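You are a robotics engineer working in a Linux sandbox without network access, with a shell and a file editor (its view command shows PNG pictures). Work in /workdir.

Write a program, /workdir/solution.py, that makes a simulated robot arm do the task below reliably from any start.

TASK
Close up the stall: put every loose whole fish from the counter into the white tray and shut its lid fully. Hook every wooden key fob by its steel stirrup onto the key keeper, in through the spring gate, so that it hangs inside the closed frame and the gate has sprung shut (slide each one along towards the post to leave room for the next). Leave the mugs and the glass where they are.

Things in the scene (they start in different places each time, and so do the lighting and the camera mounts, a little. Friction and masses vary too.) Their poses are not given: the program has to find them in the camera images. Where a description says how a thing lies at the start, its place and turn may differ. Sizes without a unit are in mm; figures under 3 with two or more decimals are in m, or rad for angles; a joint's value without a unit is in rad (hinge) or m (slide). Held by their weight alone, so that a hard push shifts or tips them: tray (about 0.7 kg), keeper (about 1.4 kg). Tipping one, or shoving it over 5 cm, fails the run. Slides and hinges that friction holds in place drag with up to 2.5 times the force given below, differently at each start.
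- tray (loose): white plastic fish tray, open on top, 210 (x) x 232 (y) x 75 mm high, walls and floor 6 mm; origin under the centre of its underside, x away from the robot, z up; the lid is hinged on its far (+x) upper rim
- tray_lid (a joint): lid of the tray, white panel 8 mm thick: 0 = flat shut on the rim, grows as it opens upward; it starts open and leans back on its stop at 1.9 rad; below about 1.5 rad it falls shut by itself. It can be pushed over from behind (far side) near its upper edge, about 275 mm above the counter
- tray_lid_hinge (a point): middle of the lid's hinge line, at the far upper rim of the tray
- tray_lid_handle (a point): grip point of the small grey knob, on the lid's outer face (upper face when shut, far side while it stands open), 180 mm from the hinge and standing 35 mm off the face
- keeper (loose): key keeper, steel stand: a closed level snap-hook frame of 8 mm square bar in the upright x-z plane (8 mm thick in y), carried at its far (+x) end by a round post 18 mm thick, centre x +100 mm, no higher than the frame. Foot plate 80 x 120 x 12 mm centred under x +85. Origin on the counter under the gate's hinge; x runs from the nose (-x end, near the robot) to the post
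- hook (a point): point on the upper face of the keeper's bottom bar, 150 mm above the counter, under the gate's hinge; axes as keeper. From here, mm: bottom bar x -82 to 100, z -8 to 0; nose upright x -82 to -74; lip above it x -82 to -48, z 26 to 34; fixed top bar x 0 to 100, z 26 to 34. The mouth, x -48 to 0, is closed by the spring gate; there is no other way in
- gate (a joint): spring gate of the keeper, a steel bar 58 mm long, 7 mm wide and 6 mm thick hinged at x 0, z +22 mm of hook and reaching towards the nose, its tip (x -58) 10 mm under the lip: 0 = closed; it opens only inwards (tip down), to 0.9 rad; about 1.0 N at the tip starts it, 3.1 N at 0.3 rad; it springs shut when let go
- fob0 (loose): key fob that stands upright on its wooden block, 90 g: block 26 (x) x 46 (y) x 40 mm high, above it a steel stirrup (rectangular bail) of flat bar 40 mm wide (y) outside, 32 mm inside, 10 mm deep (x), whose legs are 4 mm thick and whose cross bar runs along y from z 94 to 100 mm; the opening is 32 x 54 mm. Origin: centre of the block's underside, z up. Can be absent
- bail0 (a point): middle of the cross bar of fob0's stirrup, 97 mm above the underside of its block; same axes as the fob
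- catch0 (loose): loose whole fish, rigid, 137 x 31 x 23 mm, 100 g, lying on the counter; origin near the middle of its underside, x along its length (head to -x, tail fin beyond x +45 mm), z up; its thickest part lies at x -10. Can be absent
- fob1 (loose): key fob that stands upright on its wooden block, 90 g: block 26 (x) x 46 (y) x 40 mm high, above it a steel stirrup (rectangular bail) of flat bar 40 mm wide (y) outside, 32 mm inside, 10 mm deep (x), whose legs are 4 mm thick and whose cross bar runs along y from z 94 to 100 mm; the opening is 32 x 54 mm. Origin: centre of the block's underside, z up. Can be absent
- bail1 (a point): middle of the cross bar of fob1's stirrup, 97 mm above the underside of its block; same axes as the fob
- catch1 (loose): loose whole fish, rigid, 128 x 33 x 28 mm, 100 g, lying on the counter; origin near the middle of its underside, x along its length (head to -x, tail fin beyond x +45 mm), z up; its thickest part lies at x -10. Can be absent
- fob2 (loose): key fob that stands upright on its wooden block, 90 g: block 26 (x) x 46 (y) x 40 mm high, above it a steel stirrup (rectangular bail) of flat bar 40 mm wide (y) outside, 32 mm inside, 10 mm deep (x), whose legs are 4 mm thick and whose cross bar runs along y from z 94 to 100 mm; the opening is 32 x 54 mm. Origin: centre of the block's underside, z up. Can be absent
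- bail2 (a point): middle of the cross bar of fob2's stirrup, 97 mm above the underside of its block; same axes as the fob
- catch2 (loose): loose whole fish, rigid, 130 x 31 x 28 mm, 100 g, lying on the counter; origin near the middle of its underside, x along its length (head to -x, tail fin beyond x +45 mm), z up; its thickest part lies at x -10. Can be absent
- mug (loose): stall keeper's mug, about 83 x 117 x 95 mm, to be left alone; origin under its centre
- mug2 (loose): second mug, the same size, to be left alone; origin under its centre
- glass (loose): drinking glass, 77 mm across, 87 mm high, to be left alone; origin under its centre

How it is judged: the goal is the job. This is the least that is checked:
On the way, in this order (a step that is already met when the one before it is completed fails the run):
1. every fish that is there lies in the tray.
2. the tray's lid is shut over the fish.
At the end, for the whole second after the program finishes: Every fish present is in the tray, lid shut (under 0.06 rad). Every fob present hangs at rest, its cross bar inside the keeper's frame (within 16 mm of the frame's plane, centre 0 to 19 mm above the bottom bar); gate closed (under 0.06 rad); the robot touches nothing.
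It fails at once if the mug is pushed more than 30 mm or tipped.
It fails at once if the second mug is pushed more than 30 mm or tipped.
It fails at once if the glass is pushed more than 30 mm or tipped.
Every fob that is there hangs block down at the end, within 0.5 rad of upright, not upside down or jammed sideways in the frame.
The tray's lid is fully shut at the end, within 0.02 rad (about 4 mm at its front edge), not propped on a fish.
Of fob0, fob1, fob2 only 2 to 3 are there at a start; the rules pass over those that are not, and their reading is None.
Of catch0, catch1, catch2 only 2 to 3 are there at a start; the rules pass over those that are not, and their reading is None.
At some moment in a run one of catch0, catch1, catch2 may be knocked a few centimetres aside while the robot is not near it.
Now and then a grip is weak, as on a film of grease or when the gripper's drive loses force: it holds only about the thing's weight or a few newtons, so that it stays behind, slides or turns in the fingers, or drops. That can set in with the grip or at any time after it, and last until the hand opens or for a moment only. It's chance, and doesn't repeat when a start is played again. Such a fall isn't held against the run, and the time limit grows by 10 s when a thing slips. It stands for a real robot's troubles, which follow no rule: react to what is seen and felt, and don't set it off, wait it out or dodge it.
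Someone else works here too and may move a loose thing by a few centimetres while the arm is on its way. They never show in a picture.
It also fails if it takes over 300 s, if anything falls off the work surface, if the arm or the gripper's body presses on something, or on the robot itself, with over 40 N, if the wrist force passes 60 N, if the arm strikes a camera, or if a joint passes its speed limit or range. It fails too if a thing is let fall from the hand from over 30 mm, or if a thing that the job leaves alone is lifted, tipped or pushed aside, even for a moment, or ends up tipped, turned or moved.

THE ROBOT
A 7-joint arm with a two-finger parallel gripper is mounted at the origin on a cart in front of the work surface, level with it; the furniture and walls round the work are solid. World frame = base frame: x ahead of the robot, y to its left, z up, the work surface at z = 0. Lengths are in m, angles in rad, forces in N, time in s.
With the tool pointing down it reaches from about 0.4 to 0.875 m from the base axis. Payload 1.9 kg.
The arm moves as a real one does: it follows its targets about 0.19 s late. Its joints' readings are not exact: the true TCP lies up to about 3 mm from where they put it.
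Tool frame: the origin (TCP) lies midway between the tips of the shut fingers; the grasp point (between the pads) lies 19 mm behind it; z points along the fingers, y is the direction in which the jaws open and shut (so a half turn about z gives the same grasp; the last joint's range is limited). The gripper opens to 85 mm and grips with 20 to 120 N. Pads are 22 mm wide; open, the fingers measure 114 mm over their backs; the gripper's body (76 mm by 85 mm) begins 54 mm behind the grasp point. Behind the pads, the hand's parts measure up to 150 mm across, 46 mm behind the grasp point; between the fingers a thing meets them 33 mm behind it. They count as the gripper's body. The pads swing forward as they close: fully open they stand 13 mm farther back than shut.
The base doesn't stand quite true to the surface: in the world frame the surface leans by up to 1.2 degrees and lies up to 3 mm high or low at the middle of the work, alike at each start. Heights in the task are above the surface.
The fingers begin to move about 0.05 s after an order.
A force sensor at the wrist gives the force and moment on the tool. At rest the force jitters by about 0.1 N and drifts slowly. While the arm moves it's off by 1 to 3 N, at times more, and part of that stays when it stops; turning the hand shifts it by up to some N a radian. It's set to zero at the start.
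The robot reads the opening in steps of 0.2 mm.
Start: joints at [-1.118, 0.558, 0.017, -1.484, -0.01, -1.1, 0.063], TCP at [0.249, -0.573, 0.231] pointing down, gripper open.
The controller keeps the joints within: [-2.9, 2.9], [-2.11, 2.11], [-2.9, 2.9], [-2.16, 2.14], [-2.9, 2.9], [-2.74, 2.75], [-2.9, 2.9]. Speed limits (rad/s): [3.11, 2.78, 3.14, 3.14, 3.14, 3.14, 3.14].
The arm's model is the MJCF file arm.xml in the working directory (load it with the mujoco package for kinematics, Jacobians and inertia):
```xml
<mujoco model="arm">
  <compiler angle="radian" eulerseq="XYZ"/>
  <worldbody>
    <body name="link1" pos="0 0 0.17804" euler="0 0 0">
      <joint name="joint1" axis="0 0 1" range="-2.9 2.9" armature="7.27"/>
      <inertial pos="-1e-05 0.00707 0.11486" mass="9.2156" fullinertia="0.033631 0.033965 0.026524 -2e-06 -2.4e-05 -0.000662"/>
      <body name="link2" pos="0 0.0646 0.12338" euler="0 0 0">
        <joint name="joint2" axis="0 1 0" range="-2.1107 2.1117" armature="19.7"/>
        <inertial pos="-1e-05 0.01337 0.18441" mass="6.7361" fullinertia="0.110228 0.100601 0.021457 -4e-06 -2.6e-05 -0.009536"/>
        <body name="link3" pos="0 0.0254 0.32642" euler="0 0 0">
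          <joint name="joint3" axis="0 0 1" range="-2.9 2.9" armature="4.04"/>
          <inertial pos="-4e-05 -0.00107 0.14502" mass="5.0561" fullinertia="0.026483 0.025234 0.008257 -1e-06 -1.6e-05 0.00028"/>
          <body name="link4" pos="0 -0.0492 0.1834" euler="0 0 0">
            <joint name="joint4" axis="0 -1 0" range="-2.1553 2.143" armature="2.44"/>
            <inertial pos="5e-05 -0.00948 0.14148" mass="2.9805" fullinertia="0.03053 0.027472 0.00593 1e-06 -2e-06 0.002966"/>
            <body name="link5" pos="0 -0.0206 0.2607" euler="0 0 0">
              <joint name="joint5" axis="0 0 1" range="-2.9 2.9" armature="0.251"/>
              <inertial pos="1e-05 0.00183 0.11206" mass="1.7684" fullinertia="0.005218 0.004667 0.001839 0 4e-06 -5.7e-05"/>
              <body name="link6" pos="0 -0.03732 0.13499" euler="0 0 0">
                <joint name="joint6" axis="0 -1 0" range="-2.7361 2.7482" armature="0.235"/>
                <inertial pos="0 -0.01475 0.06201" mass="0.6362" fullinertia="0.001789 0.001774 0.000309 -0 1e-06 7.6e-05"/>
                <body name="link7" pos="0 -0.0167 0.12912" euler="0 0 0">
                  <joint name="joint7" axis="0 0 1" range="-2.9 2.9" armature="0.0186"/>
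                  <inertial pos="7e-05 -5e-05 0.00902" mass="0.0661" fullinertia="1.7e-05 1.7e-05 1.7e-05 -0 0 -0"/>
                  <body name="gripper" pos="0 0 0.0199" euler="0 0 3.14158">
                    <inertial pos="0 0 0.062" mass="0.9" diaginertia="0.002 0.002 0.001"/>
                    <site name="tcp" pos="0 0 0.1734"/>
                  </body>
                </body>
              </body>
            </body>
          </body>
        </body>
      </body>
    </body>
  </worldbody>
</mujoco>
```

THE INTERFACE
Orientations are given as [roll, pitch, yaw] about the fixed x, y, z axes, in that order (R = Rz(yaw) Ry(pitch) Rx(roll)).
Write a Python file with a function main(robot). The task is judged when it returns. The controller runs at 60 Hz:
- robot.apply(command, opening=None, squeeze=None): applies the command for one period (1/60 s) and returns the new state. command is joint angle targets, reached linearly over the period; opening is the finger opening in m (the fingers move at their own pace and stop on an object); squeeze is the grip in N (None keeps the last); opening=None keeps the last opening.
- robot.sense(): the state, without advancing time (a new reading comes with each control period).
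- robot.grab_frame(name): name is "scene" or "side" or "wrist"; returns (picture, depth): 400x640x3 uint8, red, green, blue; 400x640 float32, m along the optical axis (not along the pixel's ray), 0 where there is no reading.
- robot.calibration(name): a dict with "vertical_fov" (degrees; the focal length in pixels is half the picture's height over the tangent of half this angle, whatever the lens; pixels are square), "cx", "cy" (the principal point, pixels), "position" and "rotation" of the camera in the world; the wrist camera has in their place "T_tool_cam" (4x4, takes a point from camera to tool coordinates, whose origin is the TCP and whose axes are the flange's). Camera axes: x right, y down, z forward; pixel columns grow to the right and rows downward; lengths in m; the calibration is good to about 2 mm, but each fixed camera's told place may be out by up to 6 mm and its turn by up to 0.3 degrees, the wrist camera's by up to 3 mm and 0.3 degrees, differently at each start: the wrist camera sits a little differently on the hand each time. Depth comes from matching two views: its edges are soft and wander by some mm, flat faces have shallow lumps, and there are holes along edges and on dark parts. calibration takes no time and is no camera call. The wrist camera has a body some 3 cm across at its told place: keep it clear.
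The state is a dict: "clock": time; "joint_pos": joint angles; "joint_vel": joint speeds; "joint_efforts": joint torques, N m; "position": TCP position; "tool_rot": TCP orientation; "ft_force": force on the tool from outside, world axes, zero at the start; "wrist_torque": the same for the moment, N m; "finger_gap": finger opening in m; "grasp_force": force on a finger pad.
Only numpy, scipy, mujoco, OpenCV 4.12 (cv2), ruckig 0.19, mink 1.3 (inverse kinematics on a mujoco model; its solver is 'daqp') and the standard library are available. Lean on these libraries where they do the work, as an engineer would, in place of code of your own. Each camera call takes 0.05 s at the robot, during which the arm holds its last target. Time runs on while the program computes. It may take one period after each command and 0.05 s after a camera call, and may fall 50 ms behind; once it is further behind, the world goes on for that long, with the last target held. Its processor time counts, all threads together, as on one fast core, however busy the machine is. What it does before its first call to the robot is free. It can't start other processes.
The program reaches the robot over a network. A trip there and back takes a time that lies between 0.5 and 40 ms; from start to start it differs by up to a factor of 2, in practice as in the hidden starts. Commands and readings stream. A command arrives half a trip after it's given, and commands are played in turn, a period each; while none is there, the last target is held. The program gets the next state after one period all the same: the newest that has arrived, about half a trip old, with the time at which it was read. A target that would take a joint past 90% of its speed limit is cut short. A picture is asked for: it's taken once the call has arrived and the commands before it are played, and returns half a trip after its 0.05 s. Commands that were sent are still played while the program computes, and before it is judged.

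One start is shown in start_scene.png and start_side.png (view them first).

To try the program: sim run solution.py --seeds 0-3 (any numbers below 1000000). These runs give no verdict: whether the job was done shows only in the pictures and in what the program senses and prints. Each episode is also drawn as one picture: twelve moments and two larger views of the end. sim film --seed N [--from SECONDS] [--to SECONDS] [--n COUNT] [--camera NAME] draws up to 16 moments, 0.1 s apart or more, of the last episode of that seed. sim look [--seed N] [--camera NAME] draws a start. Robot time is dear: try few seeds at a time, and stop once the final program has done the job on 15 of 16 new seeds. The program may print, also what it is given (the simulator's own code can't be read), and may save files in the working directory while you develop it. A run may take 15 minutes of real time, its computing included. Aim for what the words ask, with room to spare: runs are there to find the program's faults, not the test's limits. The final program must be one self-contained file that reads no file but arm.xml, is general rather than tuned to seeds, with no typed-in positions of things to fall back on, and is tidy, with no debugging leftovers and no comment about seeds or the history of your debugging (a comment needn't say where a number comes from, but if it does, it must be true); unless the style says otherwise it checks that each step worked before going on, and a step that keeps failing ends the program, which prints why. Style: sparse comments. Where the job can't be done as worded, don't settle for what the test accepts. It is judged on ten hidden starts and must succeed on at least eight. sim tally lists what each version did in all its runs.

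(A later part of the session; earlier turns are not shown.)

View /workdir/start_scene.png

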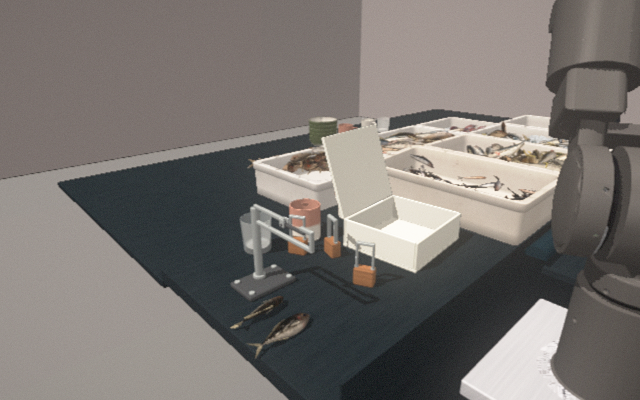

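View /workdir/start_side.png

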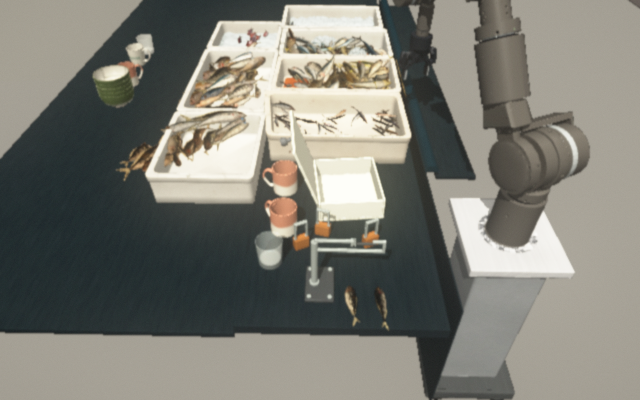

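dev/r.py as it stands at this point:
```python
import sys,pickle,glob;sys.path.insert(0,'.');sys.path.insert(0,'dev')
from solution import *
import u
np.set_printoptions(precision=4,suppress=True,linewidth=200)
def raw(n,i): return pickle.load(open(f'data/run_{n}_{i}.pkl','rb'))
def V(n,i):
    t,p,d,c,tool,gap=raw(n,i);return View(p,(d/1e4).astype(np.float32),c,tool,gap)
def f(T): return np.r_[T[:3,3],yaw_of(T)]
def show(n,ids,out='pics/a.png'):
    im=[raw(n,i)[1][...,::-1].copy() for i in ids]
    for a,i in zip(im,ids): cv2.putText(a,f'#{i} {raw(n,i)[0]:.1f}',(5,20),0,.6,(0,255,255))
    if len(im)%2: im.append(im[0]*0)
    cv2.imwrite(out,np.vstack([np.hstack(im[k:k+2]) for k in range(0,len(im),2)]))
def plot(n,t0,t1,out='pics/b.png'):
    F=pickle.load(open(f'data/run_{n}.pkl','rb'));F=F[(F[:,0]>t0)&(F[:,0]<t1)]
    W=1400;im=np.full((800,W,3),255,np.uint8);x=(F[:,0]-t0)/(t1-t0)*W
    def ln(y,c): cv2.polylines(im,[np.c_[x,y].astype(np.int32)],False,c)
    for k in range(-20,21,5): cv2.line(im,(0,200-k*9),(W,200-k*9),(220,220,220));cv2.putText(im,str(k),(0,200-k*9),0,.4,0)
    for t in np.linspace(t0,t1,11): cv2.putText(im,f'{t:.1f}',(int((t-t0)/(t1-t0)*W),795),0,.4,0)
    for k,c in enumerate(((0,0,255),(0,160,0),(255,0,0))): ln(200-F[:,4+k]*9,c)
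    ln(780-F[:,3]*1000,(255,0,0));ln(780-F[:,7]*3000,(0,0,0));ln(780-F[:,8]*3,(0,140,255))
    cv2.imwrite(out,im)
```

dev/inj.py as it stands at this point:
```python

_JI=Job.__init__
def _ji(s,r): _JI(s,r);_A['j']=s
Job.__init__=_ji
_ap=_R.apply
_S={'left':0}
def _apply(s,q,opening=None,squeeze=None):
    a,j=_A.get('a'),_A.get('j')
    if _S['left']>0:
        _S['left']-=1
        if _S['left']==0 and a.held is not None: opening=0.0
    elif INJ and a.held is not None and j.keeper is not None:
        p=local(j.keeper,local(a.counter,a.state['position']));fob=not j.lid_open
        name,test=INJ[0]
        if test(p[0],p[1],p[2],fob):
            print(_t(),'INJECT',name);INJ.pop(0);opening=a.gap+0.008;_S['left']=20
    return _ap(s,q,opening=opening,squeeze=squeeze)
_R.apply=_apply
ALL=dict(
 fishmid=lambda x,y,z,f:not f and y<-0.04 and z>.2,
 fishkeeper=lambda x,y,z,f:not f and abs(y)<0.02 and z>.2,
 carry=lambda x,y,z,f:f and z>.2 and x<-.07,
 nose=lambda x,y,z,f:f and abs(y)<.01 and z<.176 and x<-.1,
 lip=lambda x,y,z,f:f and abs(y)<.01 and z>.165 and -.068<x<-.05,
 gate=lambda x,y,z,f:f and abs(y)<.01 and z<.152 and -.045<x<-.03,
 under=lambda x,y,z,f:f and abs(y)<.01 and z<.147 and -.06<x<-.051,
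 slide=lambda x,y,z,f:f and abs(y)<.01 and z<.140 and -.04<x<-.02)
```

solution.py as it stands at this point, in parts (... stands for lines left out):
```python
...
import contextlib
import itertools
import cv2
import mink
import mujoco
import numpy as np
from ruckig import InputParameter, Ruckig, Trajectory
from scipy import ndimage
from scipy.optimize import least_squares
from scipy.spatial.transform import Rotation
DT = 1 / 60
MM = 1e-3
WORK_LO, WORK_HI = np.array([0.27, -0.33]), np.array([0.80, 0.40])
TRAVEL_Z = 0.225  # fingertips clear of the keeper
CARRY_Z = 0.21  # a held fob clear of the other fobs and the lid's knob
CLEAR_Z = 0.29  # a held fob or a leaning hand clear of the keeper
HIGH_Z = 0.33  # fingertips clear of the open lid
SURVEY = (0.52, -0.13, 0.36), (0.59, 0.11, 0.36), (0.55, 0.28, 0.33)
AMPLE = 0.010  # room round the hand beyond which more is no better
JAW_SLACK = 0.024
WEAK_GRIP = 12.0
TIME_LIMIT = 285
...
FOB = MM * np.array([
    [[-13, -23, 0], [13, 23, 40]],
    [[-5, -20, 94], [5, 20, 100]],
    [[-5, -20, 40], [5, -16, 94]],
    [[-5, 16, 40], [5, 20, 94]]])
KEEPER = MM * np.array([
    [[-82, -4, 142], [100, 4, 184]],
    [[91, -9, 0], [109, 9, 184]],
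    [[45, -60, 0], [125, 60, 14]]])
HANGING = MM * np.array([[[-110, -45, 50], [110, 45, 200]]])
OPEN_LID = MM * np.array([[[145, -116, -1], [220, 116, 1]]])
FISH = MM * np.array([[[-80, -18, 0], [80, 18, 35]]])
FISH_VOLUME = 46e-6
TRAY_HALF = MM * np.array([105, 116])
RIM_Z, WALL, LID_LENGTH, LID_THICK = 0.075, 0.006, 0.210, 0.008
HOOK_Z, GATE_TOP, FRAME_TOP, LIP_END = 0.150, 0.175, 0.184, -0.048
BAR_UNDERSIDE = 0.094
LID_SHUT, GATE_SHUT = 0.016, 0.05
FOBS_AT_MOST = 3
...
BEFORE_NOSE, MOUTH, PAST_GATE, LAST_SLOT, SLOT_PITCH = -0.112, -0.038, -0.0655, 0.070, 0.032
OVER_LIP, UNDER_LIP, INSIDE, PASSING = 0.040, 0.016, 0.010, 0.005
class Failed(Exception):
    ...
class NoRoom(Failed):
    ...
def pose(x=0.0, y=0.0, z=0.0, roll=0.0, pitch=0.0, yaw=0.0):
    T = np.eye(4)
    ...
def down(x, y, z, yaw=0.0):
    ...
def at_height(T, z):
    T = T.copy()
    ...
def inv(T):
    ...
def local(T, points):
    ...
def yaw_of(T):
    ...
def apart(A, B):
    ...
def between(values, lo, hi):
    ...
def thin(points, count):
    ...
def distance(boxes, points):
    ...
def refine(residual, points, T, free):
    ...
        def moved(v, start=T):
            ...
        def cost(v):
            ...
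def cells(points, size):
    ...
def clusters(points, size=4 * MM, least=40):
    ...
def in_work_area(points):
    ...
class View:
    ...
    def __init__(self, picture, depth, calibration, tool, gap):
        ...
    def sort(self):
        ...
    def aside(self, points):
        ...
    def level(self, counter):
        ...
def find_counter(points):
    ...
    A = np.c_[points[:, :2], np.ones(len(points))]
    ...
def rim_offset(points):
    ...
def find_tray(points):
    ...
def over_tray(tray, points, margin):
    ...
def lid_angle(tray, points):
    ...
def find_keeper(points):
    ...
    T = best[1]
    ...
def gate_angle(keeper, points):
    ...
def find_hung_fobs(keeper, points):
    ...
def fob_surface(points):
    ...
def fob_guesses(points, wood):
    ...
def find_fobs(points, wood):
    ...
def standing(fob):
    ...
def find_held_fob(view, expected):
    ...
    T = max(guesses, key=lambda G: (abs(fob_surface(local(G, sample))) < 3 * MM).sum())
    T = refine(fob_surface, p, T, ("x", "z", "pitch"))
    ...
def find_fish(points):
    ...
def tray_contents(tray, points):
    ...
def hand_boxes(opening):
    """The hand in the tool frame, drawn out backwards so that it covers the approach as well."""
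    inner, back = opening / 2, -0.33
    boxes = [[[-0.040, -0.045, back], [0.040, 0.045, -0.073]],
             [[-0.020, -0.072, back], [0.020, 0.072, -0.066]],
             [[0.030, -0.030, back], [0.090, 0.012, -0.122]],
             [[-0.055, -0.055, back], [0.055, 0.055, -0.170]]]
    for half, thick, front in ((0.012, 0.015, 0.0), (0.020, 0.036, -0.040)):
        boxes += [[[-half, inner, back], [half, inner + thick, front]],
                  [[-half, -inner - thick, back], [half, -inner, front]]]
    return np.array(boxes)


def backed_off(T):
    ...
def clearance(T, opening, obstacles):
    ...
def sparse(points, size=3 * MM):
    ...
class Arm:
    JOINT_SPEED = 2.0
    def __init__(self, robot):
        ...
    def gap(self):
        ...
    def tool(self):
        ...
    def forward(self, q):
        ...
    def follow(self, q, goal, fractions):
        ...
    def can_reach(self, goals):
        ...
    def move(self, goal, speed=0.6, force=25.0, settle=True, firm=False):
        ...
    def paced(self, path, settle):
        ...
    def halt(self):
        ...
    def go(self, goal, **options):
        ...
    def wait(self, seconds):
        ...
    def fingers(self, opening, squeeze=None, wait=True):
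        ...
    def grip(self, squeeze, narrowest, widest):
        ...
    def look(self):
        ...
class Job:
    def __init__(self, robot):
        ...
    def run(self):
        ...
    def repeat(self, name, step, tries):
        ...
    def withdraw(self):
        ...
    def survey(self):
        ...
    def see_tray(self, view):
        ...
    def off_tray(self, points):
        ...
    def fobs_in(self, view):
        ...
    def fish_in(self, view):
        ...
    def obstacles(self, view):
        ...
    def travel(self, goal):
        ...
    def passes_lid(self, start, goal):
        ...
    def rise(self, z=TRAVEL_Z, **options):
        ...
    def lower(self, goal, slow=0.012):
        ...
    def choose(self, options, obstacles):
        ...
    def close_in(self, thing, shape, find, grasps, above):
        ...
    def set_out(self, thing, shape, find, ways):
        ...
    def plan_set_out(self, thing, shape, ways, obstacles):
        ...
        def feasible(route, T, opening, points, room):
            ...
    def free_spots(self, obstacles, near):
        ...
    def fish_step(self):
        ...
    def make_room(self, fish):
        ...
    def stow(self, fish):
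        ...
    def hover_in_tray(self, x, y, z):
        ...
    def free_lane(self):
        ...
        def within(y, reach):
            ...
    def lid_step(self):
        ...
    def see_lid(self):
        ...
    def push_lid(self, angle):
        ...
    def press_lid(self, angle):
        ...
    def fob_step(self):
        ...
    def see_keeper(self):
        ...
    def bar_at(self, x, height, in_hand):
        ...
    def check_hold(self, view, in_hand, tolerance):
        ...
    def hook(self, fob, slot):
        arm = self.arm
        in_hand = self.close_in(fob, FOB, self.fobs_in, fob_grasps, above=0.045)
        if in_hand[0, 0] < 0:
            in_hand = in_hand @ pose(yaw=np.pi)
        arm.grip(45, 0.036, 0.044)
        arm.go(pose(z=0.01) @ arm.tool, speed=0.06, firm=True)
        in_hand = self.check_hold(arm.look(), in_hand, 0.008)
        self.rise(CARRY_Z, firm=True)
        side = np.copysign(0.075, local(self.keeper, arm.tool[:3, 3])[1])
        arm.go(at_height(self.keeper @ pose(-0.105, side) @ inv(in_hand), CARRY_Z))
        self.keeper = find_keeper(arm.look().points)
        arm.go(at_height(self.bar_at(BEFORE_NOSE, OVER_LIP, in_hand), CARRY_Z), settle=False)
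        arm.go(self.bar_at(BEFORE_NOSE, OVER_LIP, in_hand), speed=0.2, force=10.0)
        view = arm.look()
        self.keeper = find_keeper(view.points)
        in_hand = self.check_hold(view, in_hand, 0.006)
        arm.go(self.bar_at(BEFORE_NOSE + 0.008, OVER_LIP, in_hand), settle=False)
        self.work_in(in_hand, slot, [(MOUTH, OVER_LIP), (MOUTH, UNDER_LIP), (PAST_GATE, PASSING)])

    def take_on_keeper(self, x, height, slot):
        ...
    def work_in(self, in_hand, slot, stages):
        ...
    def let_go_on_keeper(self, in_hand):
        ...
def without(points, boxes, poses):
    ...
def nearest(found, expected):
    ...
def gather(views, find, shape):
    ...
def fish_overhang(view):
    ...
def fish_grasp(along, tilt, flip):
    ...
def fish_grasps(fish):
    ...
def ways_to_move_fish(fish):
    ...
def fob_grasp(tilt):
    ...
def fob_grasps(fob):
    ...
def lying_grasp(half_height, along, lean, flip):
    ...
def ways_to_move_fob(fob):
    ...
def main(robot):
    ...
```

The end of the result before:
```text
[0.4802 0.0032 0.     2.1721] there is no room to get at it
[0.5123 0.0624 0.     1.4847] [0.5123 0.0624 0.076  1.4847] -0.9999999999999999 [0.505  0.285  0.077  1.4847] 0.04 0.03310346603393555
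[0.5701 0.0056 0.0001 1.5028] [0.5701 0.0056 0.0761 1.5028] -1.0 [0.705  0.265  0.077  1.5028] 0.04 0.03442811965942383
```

```bash
cd /workdir; python - <<'E'
s=open('solution.py').read()
def rep(a,b):
    global s
    assert s.count(a)==1,(s.count(a),a);s=s.replace(a,b)
rep("[[-0.020, -0.072, back], [0.020, 0.072, -0.066]]","[[-0.020, -0.068, back], [0.020, 0.068, -0.075]]")
rep('''        side = np.copysign(0.075, local(self.keeper, arm.tool[:3, 3])[1])
''','''        x, y, _ = local(self.keeper, (arm.tool @ in_hand)[:3, 3])
        side = np.copysign(0.075, y)
        if abs(y) < 0.055 and x > -0.1:
            arm.go(pose(*self.keeper[:3, 1] * (side - y)) @ arm.tool, settle=False)
''')
open('solution.py','w').write(s)
s=open('dev/inj.py').read()
s=s.replace("nose=lambda x,y,z,f:f and abs(y)<.01 and z<.176","nose=lambda x,y,z,f:f and abs(y)<.01 and .168<z<.176 and abs(_A['a'].tool[2,2])>.99")
open('dev/inj.py','w').write(s)
E
mk(){ cat solution.py dev/log.py dev/inj.py > dev/$1.py; echo "INJ=[(n,ALL[n]) for n in '$2'.split()]" >> dev/$1.py; }
mk ia "fishmid lip gate under slide"; mk ib "fishkeeper carry nose"; rm data/run_*
(sim run dev/ia.py --seeds 10; sim run dev/ib.py --seeds 9) | cut -c1-220
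```

```text
seed 10: ran (107.86 s, 6.85 s of it while the program computed)
  peaks (forces smoothed over 0.04 s; joint_speed as a share of its limit): {'wrist_N': 19.57, 'joint_speed': 0.56}; upsets: ['catch0 knocked at 17.9 s']
  printed:
    [5.3] #2 survey fish [0.412 0.281 0.    1.644] [0.501 0.289 0.    1.559] fobs [0.512 0.062 0.    1.472 1.   ] [0.57  0.005 0.    1.518 1.   ] stowed 0
    found 2 fish and 2 fobs
    [12.6] INJECT fishmid
    14 s, stowing the fish: it slipped out of the fingers
    [18.7] #7 survey fish [0.464 0.273 0.    1.518] [ 0.473 -0.016  0.    -2.997] fobs [ 0.513  0.063 -0.     1.493  1.   ] [ 0.57   0.006 -0.     1.487  1.   ] stowed 0
    [21.1] choose [0.4626 0.256  0.004  1.4987] tilt 0.0 0.046 room 0.0084
    [54.0] #17 survey fish [ 0.472 -0.015  0.    -2.986] fobs [ 0.702  0.286 -0.     1.499  1.   ] [0.57  0.005 0.    1.526 1.   ] stowed 1
    [75.8] #22 survey fish [ 0.473 -0.015  0.    -3.012] fobs [ 0.703  0.29  -0.     1.554  1.   ] [ 0.624  0.046 -0.     2.264  1.   ] stowed 1
    78 s, stowing the fish: there is no room to get at a fish
    [82.7] #26 survey fish [ 0.473 -0.015  0.    -3.021] fobs [ 0.703  0.29  -0.     1.487  1.   ] [ 0.623  0.045 -0.     2.277  1.   ] stowed 1
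    85 s, stowing the fish: there is no room to get at a fish
    [89.8] #30 survey fish [ 0.474 -0.015  0.    -3.012] fobs [ 0.703  0.29  -0.001  1.492  1.   ] [ 0.624  0.047 -0.     2.348  1.   ] stowed 1
    92 s, stowing the fish: there is no room to get at a fish
    [96.9] #34 survey fish [ 0.474 -0.015  0.    -3.009] fobs [ 0.703  0.286 -0.     1.426  1.   ] [ 0.623  0.047 -0.     2.463  1.   ] stowed 1
    99 s, stowing the fish: there is no room to get at a fish
    [103.8] #38 survey fish [ 0.473 -0.015  0.    -3.   ] fobs [ 0.703  0.285 -0.     1.474  1.   ] [ 0.623  0.046 -0.001  2.302  1.   ] stowed 1
    106 s, stowing the fish: there is no room to get at a fish
    stopped: stowing the fish failed 6 times, last because there is no room to get at a fish
    [106.5] data/run_06958.pkl
seed 10 drawn, picture: /workdir/pics/film_23_10.png
1 run
seed 9: ran (213.86 s, 10.2 s of it while the program computed)
  peaks (forces smoothed over 0.04 s; joint_speed as a share of its limit): {'wrist_N': 17.02, 'joint_speed': 0.59}; upsets: ['catch2 knocked at 43.2 s']
  printed:
    [5.2] #2 survey fish [0.611 0.288 0.    1.781] [0.484 0.262 0.    1.527] fobs [ 0.448  0.032 -0.     1.248  1.   ] [ 0.548 -0.001 -0.     1.495  1.   ] stowed 0
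    found 2 fish and 2 fobs
    [12.5] INJECT fishkeeper
    14 s, stowing the fish: it slipped out of the fingers
    [18.5] #7 survey fish [0.484 0.263 0.    1.525] [0.469 0.007 0.    1.456] fobs [ 0.432  0.018  0.013  0.403 -0.012] [ 0.548 -0.    -0.001  1.551  1.   ] stowed 0
    [35.2] choose [0.4724 0.0359 0.004  1.465 ] tilt 0.0 0.046 room 0.0021
    [52.1] #20 survey fish fobs [ 0.433  0.018  0.013  0.696 -0.01 ] [ 0.547 -0.001 -0.001  1.536  1.   ] stowed 2
    [54.4] #21 lid 1.8795 [ 0.461  -0.1953  0.      0.0668]
    [62.2] #22 lid -0.0001 [ 0.461  -0.1953  0.      0.0668]
    [66.1] #25 survey fish fobs [ 0.434  0.017  0.013  0.808 -0.013] [ 0.547  0.    -0.001  1.508  1.   ] stowed 2
    [67.7] #26 keeper [ 0.5408  0.1645 -0.0005 -0.1385] [] -0.001
    [75.1] INJECT carry
    76 s, hooking the fobs: it slipped out of the fingers
    [81.4] #32 survey fish fobs [ 0.433  0.018  0.013  0.468 -0.011] [0.435 0.159 0.023 2.966 0.009] stowed 2
    [83.3] #33 keeper [ 0.5411  0.1646 -0.0006 -0.1381] [] -0.01
    85 s, hooking the fobs: there is no room to get at it
    [89.5] #37 survey fish fobs [0.435 0.157 0.023 2.975 0.012] [ 0.432  0.018  0.013  1.537 -0.006] stowed 2
    [91.5] #38 keeper [ 0.5411  0.1647 -0.0004 -0.1402] [] -0.001
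    93 s, hooking the fobs: there is no room to get at it
    [97.6] #42 survey fish fobs [ 0.433  0.018  0.013  0.714 -0.008] [0.436 0.159 0.023 2.98  0.011] stowed 2
    [99.5] #43 keeper [ 0.5409  0.1647 -0.0005 -0.1388] [] 0.0
    [123.0] #47 survey fish fobs [ 0.515  0.261 -0.     1.418  1.   ] [ 0.431  0.019  0.013 -0.186 -0.007] stowed 2
    [125.3] #48 keeper [ 0.5397  0.1648 -0.0005 -0.1386] [] -0.003
    [135.1] INJECT nose
    136 s, hooking the fobs: the fob is not where it was gripped
    putting it back: it slipped out of the fingers
    [141.9] #56 survey fish fobs [0.451 0.235 0.023 2.786 0.002] [ 0.432  0.017  0.013  1.495 -0.009] stowed 2
    [144.2] #57 keeper [ 0.5397  0.1647 -0.0003 -0.1399] [] 0.008
    [168.0] #61 survey fish fobs [ 0.512  0.272 -0.     1.23   1.   ] [ 0.432  0.017  0.013  1.732 -0.008] stowed 2
    [170.3] #62 keeper [ 0.5398  0.1647 -0.0002 -0.1391] [] 0.006
    [190.3] #71 keeper [ 0.5401  0.1645 -0.0005 -0.139 ] [0.0704 0.0002] 0.003
    192 s, hooking the fobs: there is no room to get at it
    [197.6] #75 survey fish fobs [ 0.431  0.019  0.013  1.515 -0.006] stowed 2
    [199.2] #76 keeper [ 0.54    0.1642 -0.0005 -0.1383] [0.0703 0.0005] 0.002
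    201 s, hooking the fobs: there is no room to get at it
    [207.3] #80 survey fish fobs [ 0.431  0.019  0.013  1.093 -0.013] stowed 2
    [208.8] #81 keeper [ 0.5402  0.1642 -0.0004 -0.14  ] [0.0697 0.0003] 0.001
    210 s, hooking the fobs: there is no room to get at it
    stopped: hooking the fobs failed 7 times, last because there is no room to get at it
    [212.6] data/run_05990.pkl
seed 9 drawn, picture: /workdir/pics/film_24_9.png
1 run
```

```bash
cd /workdir; python -c "
import sys;sys.path.insert(0,'dev')
from r import *
show('06958',[6,23]);a=cv2.imread('pics/a.png');show('05990',[34,82,53,6]);cv2.imwrite('pics/a.png',np.vstack([a,cv2.imread('pics/a.png')]))
"
```

View /workdir/pics/a.png

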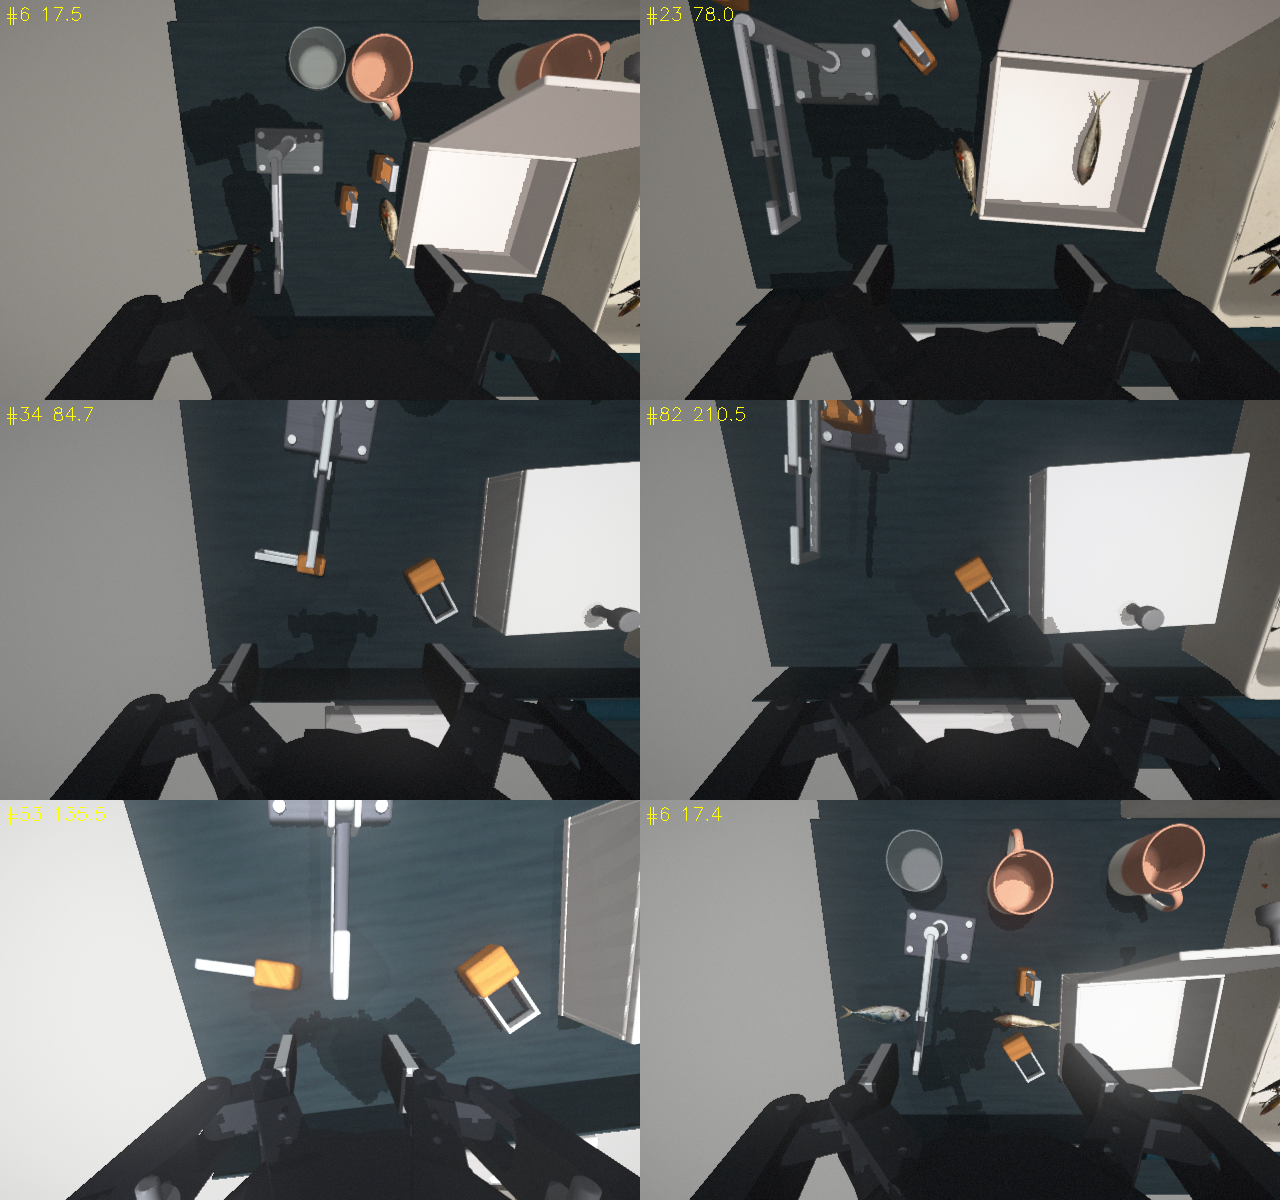

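```bash
cd /workdir; cat > dev/t4.py <<'E'
import sys,os,time;sys.path.insert(0,'dev')
from r import *
class R:
  def calibration(s,n):return None
  def sense(s):return dict(joint_pos=[0,.4,0,-1.6,0,-1.1,0])
n='05990';J=Job(R());J.tray=find_tray(V(n,21).points);J.lid_open=False
for ids,k in (((79,80,81-3),82),((30,31,32),34)):
 views=[V(n,i) for i in ids];views.sort(key=lambda v:v.tool[1,3])
 J.keeper=find_keeper(J.off_tray(views[1].points));J.fobs=gather(views,J.fobs_in,FOB)
 J.fixtures=without(sparse(np.vstack([v.obstacles[v.aside(v.obstacles)<.22] for v in views])),FOB,J.fobs)
 J.bare=sparse(np.vstack([v.all[abs(v.all[:,2])<.005] for v in views]),.01)
 v=V(n,k);T=min(J.fobs_in(v),key=lambda T:np.linalg.norm((T-v.tool)[:2,3]));ob=sparse(J.obstacles(v),.005);print(T)
 J.arm.q=J.arm.follow(np.array([0,.4,0,-1.6,0,-1.1,0]),v.tool,np.linspace(.05,1,20))[-1]
 for G,w,sd,ng in ways_to_move_fob(T):
  d=distance(hand_boxes(w+JAW_SLACK),local(G,ob));i=np.argsort(d)[2]
  print(f(G),round(np.degrees(np.arccos(-G[2,2]-1e-9))),w,round(clearance(G,w+JAW_SLACK,ob),4),local(G,ob[i]),J.arm.can_reach([at_height(backed_off(G),CLEAR_Z),at_height(G,CLEAR_Z),G]))
 try: G,P,w=J.plan_set_out(T,FOB,ways_to_move_fob,ob);print('plan',f(G),f(P))
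 except Failed as e: print(e)
E
python dev/t4.py; cp data/run_05990_{21,78,79,80,82,30,31,32,34}.pkl data/run_06958_{20,21,22,23}.pkl keep/
mk(){ cat solution.py dev/log.py dev/inj.py > dev/$1.py; echo "INJ=[(n,ALL[n]) for n in '$2'.split()]" >> dev/$1.py; }
mk ia "lip gate under slide"; sim run dev/ia.py --seeds 11 | cut -c1-220
```

```text
[[ 0.002   0.5226 -0.8526  0.4332]
 [ 0.0039 -0.8526 -0.5226  0.015 ]
 [-1.     -0.0023 -0.0038  0.0144]
 [ 0.      0.      0.      1.    ]]
[ 0.4189  0.0062  0.0111 -2.5917] 45 0.046 -0.0118 [ 0.0082 -0.0584 -0.1102] False
[0.4189 0.0062 0.0111 0.5499] 45 0.046 -0.0118 [-0.0082  0.0584 -0.1102] False
[ 0.3746 -0.0209  0.0111 -2.5917] 45 0.04 -0.0163 [-0.0005 -0.048  -0.0913] False
[ 0.3746 -0.0209  0.0111  0.5499] 45 0.04 -0.0163 [ 0.0005  0.048  -0.0913] False
[ 0.4189  0.0062  0.0088 -2.5917] 30 0.046 -0.0023 [ 0.0177 -0.0664 -0.0948] False
[0.4189 0.0062 0.0088 0.5499] 30 0.046 -0.0023 [-0.0177  0.0664 -0.0948] False
[ 0.3746 -0.021   0.0088 -2.5917] 30 0.04 -0.0173 [ 0.0027 -0.0495 -0.074 ] False
[ 0.3746 -0.021   0.0088  0.5499] 30 0.04 -0.0173 [-0.0027  0.0495 -0.074 ] False
[ 0.418   0.0057  0.0061 -2.5917] 15 0.046 0.0057 [ 0.0217 -0.0764 -0.0805] True
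[0.418  0.0057 0.0061 0.5499] 15 0.046 0.0057 [-0.0217  0.0764 -0.0805] True
[ 0.3737 -0.0215  0.0061 -2.5917] 15 0.04 -0.0096 [ 0.0097 -0.0584 -0.0824] False
[ 0.3737 -0.0215  0.0061  0.5499] 15 0.04 -0.0096 [-0.0097  0.0584 -0.0824] False
[ 0.4162  0.0046  0.0033 -2.5917] 0 0.046 0.0127 [-0.0162  0.023  -0.0237] True
[0.4162 0.0046 0.0033 0.5499] 0 0.046 0.0127 [ 0.0162 -0.023  -0.0237] True
[ 0.3719 -0.0226  0.0033 -2.5917] 0 0.04 -0.006 [ 0.0125 -0.062  -0.0562] True
[ 0.3719 -0.0226  0.0033  0.5499] 0 0.04 -0.006 [-0.0125  0.062  -0.0562] True
[ 0.4139  0.0032  0.0071 -2.5917] 20 0.046 0.0126 [-0.0039  0.0224 -0.0223] True
[0.4139 0.0032 0.0071 0.5499] 20 0.046 0.0126 [ 0.0039 -0.0224 -0.0223] True
[ 0.3696 -0.024   0.0071 -2.5917] 20 0.04 0.0006 [ 0.0206 -0.0667 -0.0521] True
[ 0.3696 -0.024   0.0071  0.5499] 20 0.04 0.0006 [-0.0206  0.0667 -0.0521] True
[ 0.4184  0.0059  0.0071 -2.5917] 20 0.046 0.0029 [ 0.0211 -0.0737 -0.0761] False
[0.4184 0.0059 0.0071 0.5499] 20 0.046 0.0029 [-0.0211  0.0737 -0.0761] False
[ 0.3741 -0.0212  0.0071 -2.5917] 20 0.04 -0.0125 [ 0.0073 -0.0555 -0.0841] False
[ 0.3741 -0.0212  0.0071  0.5499] 20 0.04 -0.0125 [-0.0073  0.0555 -0.0841] False
[ 0.4134  0.0028  0.0104 -2.5917] 40 0.046 -0.0028 [-0.0493  0.0522 -0.2679] True
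[0.4134 0.0028 0.0104 0.5499] 40 0.046 -0.0065 [ 0.0835 -0.0205 -0.2961] True
[ 0.369  -0.0243  0.0104 -2.5917] 40 0.04 0.0046 [ 0.0196 -0.0722 -0.038 ] True
[ 0.369  -0.0243  0.0104  0.5499] 40 0.04 0.0046 [-0.0196  0.0722 -0.038 ] True
[ 0.419   0.0063  0.0104 -2.5917] 40 0.046 -0.0077 [ 0.0123 -0.063  -0.0904] False
[0.419  0.0063 0.0104 0.5499] 40 0.046 -0.0077 [-0.0123  0.063  -0.0904] False
[ 0.3747 -0.0209  0.0104 -2.5917] 40 0.04 -0.0167 [ 0.0033 -0.05   -0.0944] False
[ 0.3747 -0.0209  0.0104  0.5499] 40 0.04 -0.0167 [-0.0033  0.05   -0.0944] False
plan [ 0.4162  0.0046  0.0033 -2.5917] [0.445  0.015  0.003  2.1207]
[[-0.9851 -0.0153  0.1713  0.4344]
 [ 0.1714 -0.0006  0.9852  0.1617]
 [-0.0149  0.9999  0.0032  0.0234]
 [ 0.      0.      0.      1.    ]]
[0.4361 0.1716 0.0135 1.3986] 45 0.026 -0.0029 [ 0.0371  0.0006 -0.0792] True
[ 0.4361  0.1716  0.0135 -1.743 ] 45 0.026 -0.0029 [-0.0371 -0.0006 -0.0792] True
[0.4366 0.1745 0.0113 1.3986] 30 0.026 0.0039 [ 0.0159  0.0308 -0.005 ] True
[ 0.4366  0.1745  0.0113 -1.743 ] 30 0.026 -0.0052 [ 0.083  -0.0248 -0.1527] True
[0.4372 0.1778 0.0099 1.3986] 15 0.026 -0.01 [-0.03    0.0239 -0.1213] True
[ 0.4372  0.1778  0.0099 -1.743 ] 15 0.026 -0.01 [ 0.03   -0.0239 -0.1213] True
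[0.4378 0.1814 0.0094 1.3986] 0 0.026 -0.0209 [-0.0024  0.0241 -0.1704] True
[ 0.4378  0.1814  0.0094 -1.743 ] 0 0.026 -0.0209 [ 0.0024 -0.0241 -0.1704] True
[0.4386 0.1861 0.0103 1.3986] 20 0.026 -0.003 [ 0.037   0.0239 -0.1191] True
[ 0.4386  0.1861  0.0103 -1.743 ] 20 0.026 -0.003 [-0.037  -0.0239 -0.1191] True
[0.437  0.1767 0.0103 1.3986] 20 0.026 -0.0008 [-0.0392  0.0303 -0.1237] True
[ 0.437   0.1767  0.0103 -1.743 ] 20 0.026 -0.0052 [ 0.0577 -0.0248 -0.165 ] True
[0.4394 0.1902 0.0127 1.3986] 40 0.026 0.004 [-0.003   0.0308  0.004 ] True
[ 0.4394  0.1902  0.0127 -1.743 ] 40 0.026 0.004 [ 0.003  -0.0308  0.004 ] True
[0.4363 0.1725 0.0127 1.3986] 40 0.026 0.0005 [0.0014 0.0267 0.0005] True
[ 0.4363  0.1725  0.0127 -1.743 ] 40 0.026 0.0005 [-0.0014 -0.0267  0.0005] True
there is no room to get at it
seed 11: ran (175.97 s, 2.83 s of it while the program computed)
  peaks (forces smoothed over 0.04 s; joint_speed as a share of its limit): {'wrist_N': 16.06, 'joint_speed': 0.53}; upsets: ['catch2 knocked at 25.6 s']
  printed:
    [5.3] #2 survey fish [0.407 0.279 0.    1.497] [0.504 0.28  0.    1.79 ] [0.616 0.281 0.    1.763] fobs [ 0.453  0.032 -0.     1.876  1.   ] [ 0.599 -0.007 -0.     1.698  1.   ] stowed 0
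    found 3 fish and 2 fobs
    [7.6] choose [0.6234 0.2816 0.004  1.7662] tilt 0.0 0.062 room 0.0105
    [53.5] #20 survey fish fobs [ 0.453  0.035 -0.     1.865  1.   ] [ 0.598 -0.006 -0.001  1.689  1.   ] stowed 3
    [55.7] #21 lid 1.8828 [ 0.4513 -0.1645  0.     -0.1138]
    [63.8] #22 lid 0.002 [ 0.4513 -0.1645  0.     -0.1138]
    [67.3] #25 survey fish fobs [ 0.453  0.034 -0.     1.91   1.   ] [ 0.598 -0.007 -0.     1.68   1.   ] stowed 3
    [68.9] #26 keeper [ 0.589   0.1027 -0.0009  0.136 ] [] 0.001
    [70.7] choose [ 0.4533  0.0415  0.0756 -1.216 ] tilt 0.15 0.064 room 0.014
    [82.0] INJECT lip
    83 s, hooking the fobs: the fob has moved in the fingers by 18 mm and 0.02 rad
    [89.1] #36 survey fish fobs [ 0.598 -0.007 -0.001  1.69   1.   ] stowed 3
    [90.7] #37 keeper [0.5893 0.1027 0.0036 0.1353] [-0.0536  0.0298] 0.141
    [95.8] INJECT gate
    97 s, hooking the fobs: the grip went weak
    [102.7] #44 survey fish fobs [ 0.598 -0.007 -0.     1.717  1.   ] stowed 3
    [104.2] #45 keeper [ 0.6058  0.1049 -0.0013  0.1342] [-0.051   0.0257] -0.011
    111 s, hooking the fobs: the hand ran into something
    [115.9] #52 survey fish fobs [ 0.599 -0.008 -0.     1.688  1.   ] stowed 3
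    [117.6] #53 keeper [ 0.6089  0.1055 -0.0013  0.1366] [-0.0508  0.025 ] -0.012
    124 s, hooking the fobs: the hand ran into something
    [129.2] #60 survey fish fobs [ 0.598 -0.008 -0.     1.722  1.   ] stowed 3
    [130.9] #61 keeper [ 0.5909  0.1032 -0.001   0.1376] [-0.0234  0.0254] -0.01
    [137.2] INJECT under
    138 s, hooking the fobs: the grip went weak
    [143.0] #69 survey fish fobs [ 0.599 -0.007 -0.     1.692  1.   ] stowed 3
    [144.6] #70 keeper [ 0.5909  0.103  -0.0009  0.1349] [-0.0627 -0.0009] -0.002
    [149.4] INJECT slide
    151 s, hooking the fobs: it slipped out of the fingers
    [156.4] #75 survey fish fobs [ 0.599 -0.008 -0.     1.699  1.   ] stowed 3
    [158.1] #76 keeper [ 0.5857  0.1006 -0.0011  0.1392] [-0.0328  0.0007] -0.008
    [167.2] #79 keeper [ 0.585   0.0998 -0.0011  0.1409] [0.0712 0.001 ] -0.007
    173 s, hooking the fobs: the grip went weak
    stopped: hooking the fobs failed 7 times, last because the grip went weak
    [174.7] data/run_06940.pkl
    weak 172.86 173.41 pos [ 0.5981 -0.0008  0.0769] N 4.3 gap 0.0398 0.04
seed 11 drawn, picture: /workdir/pics/film_25_11.png
1 run
```

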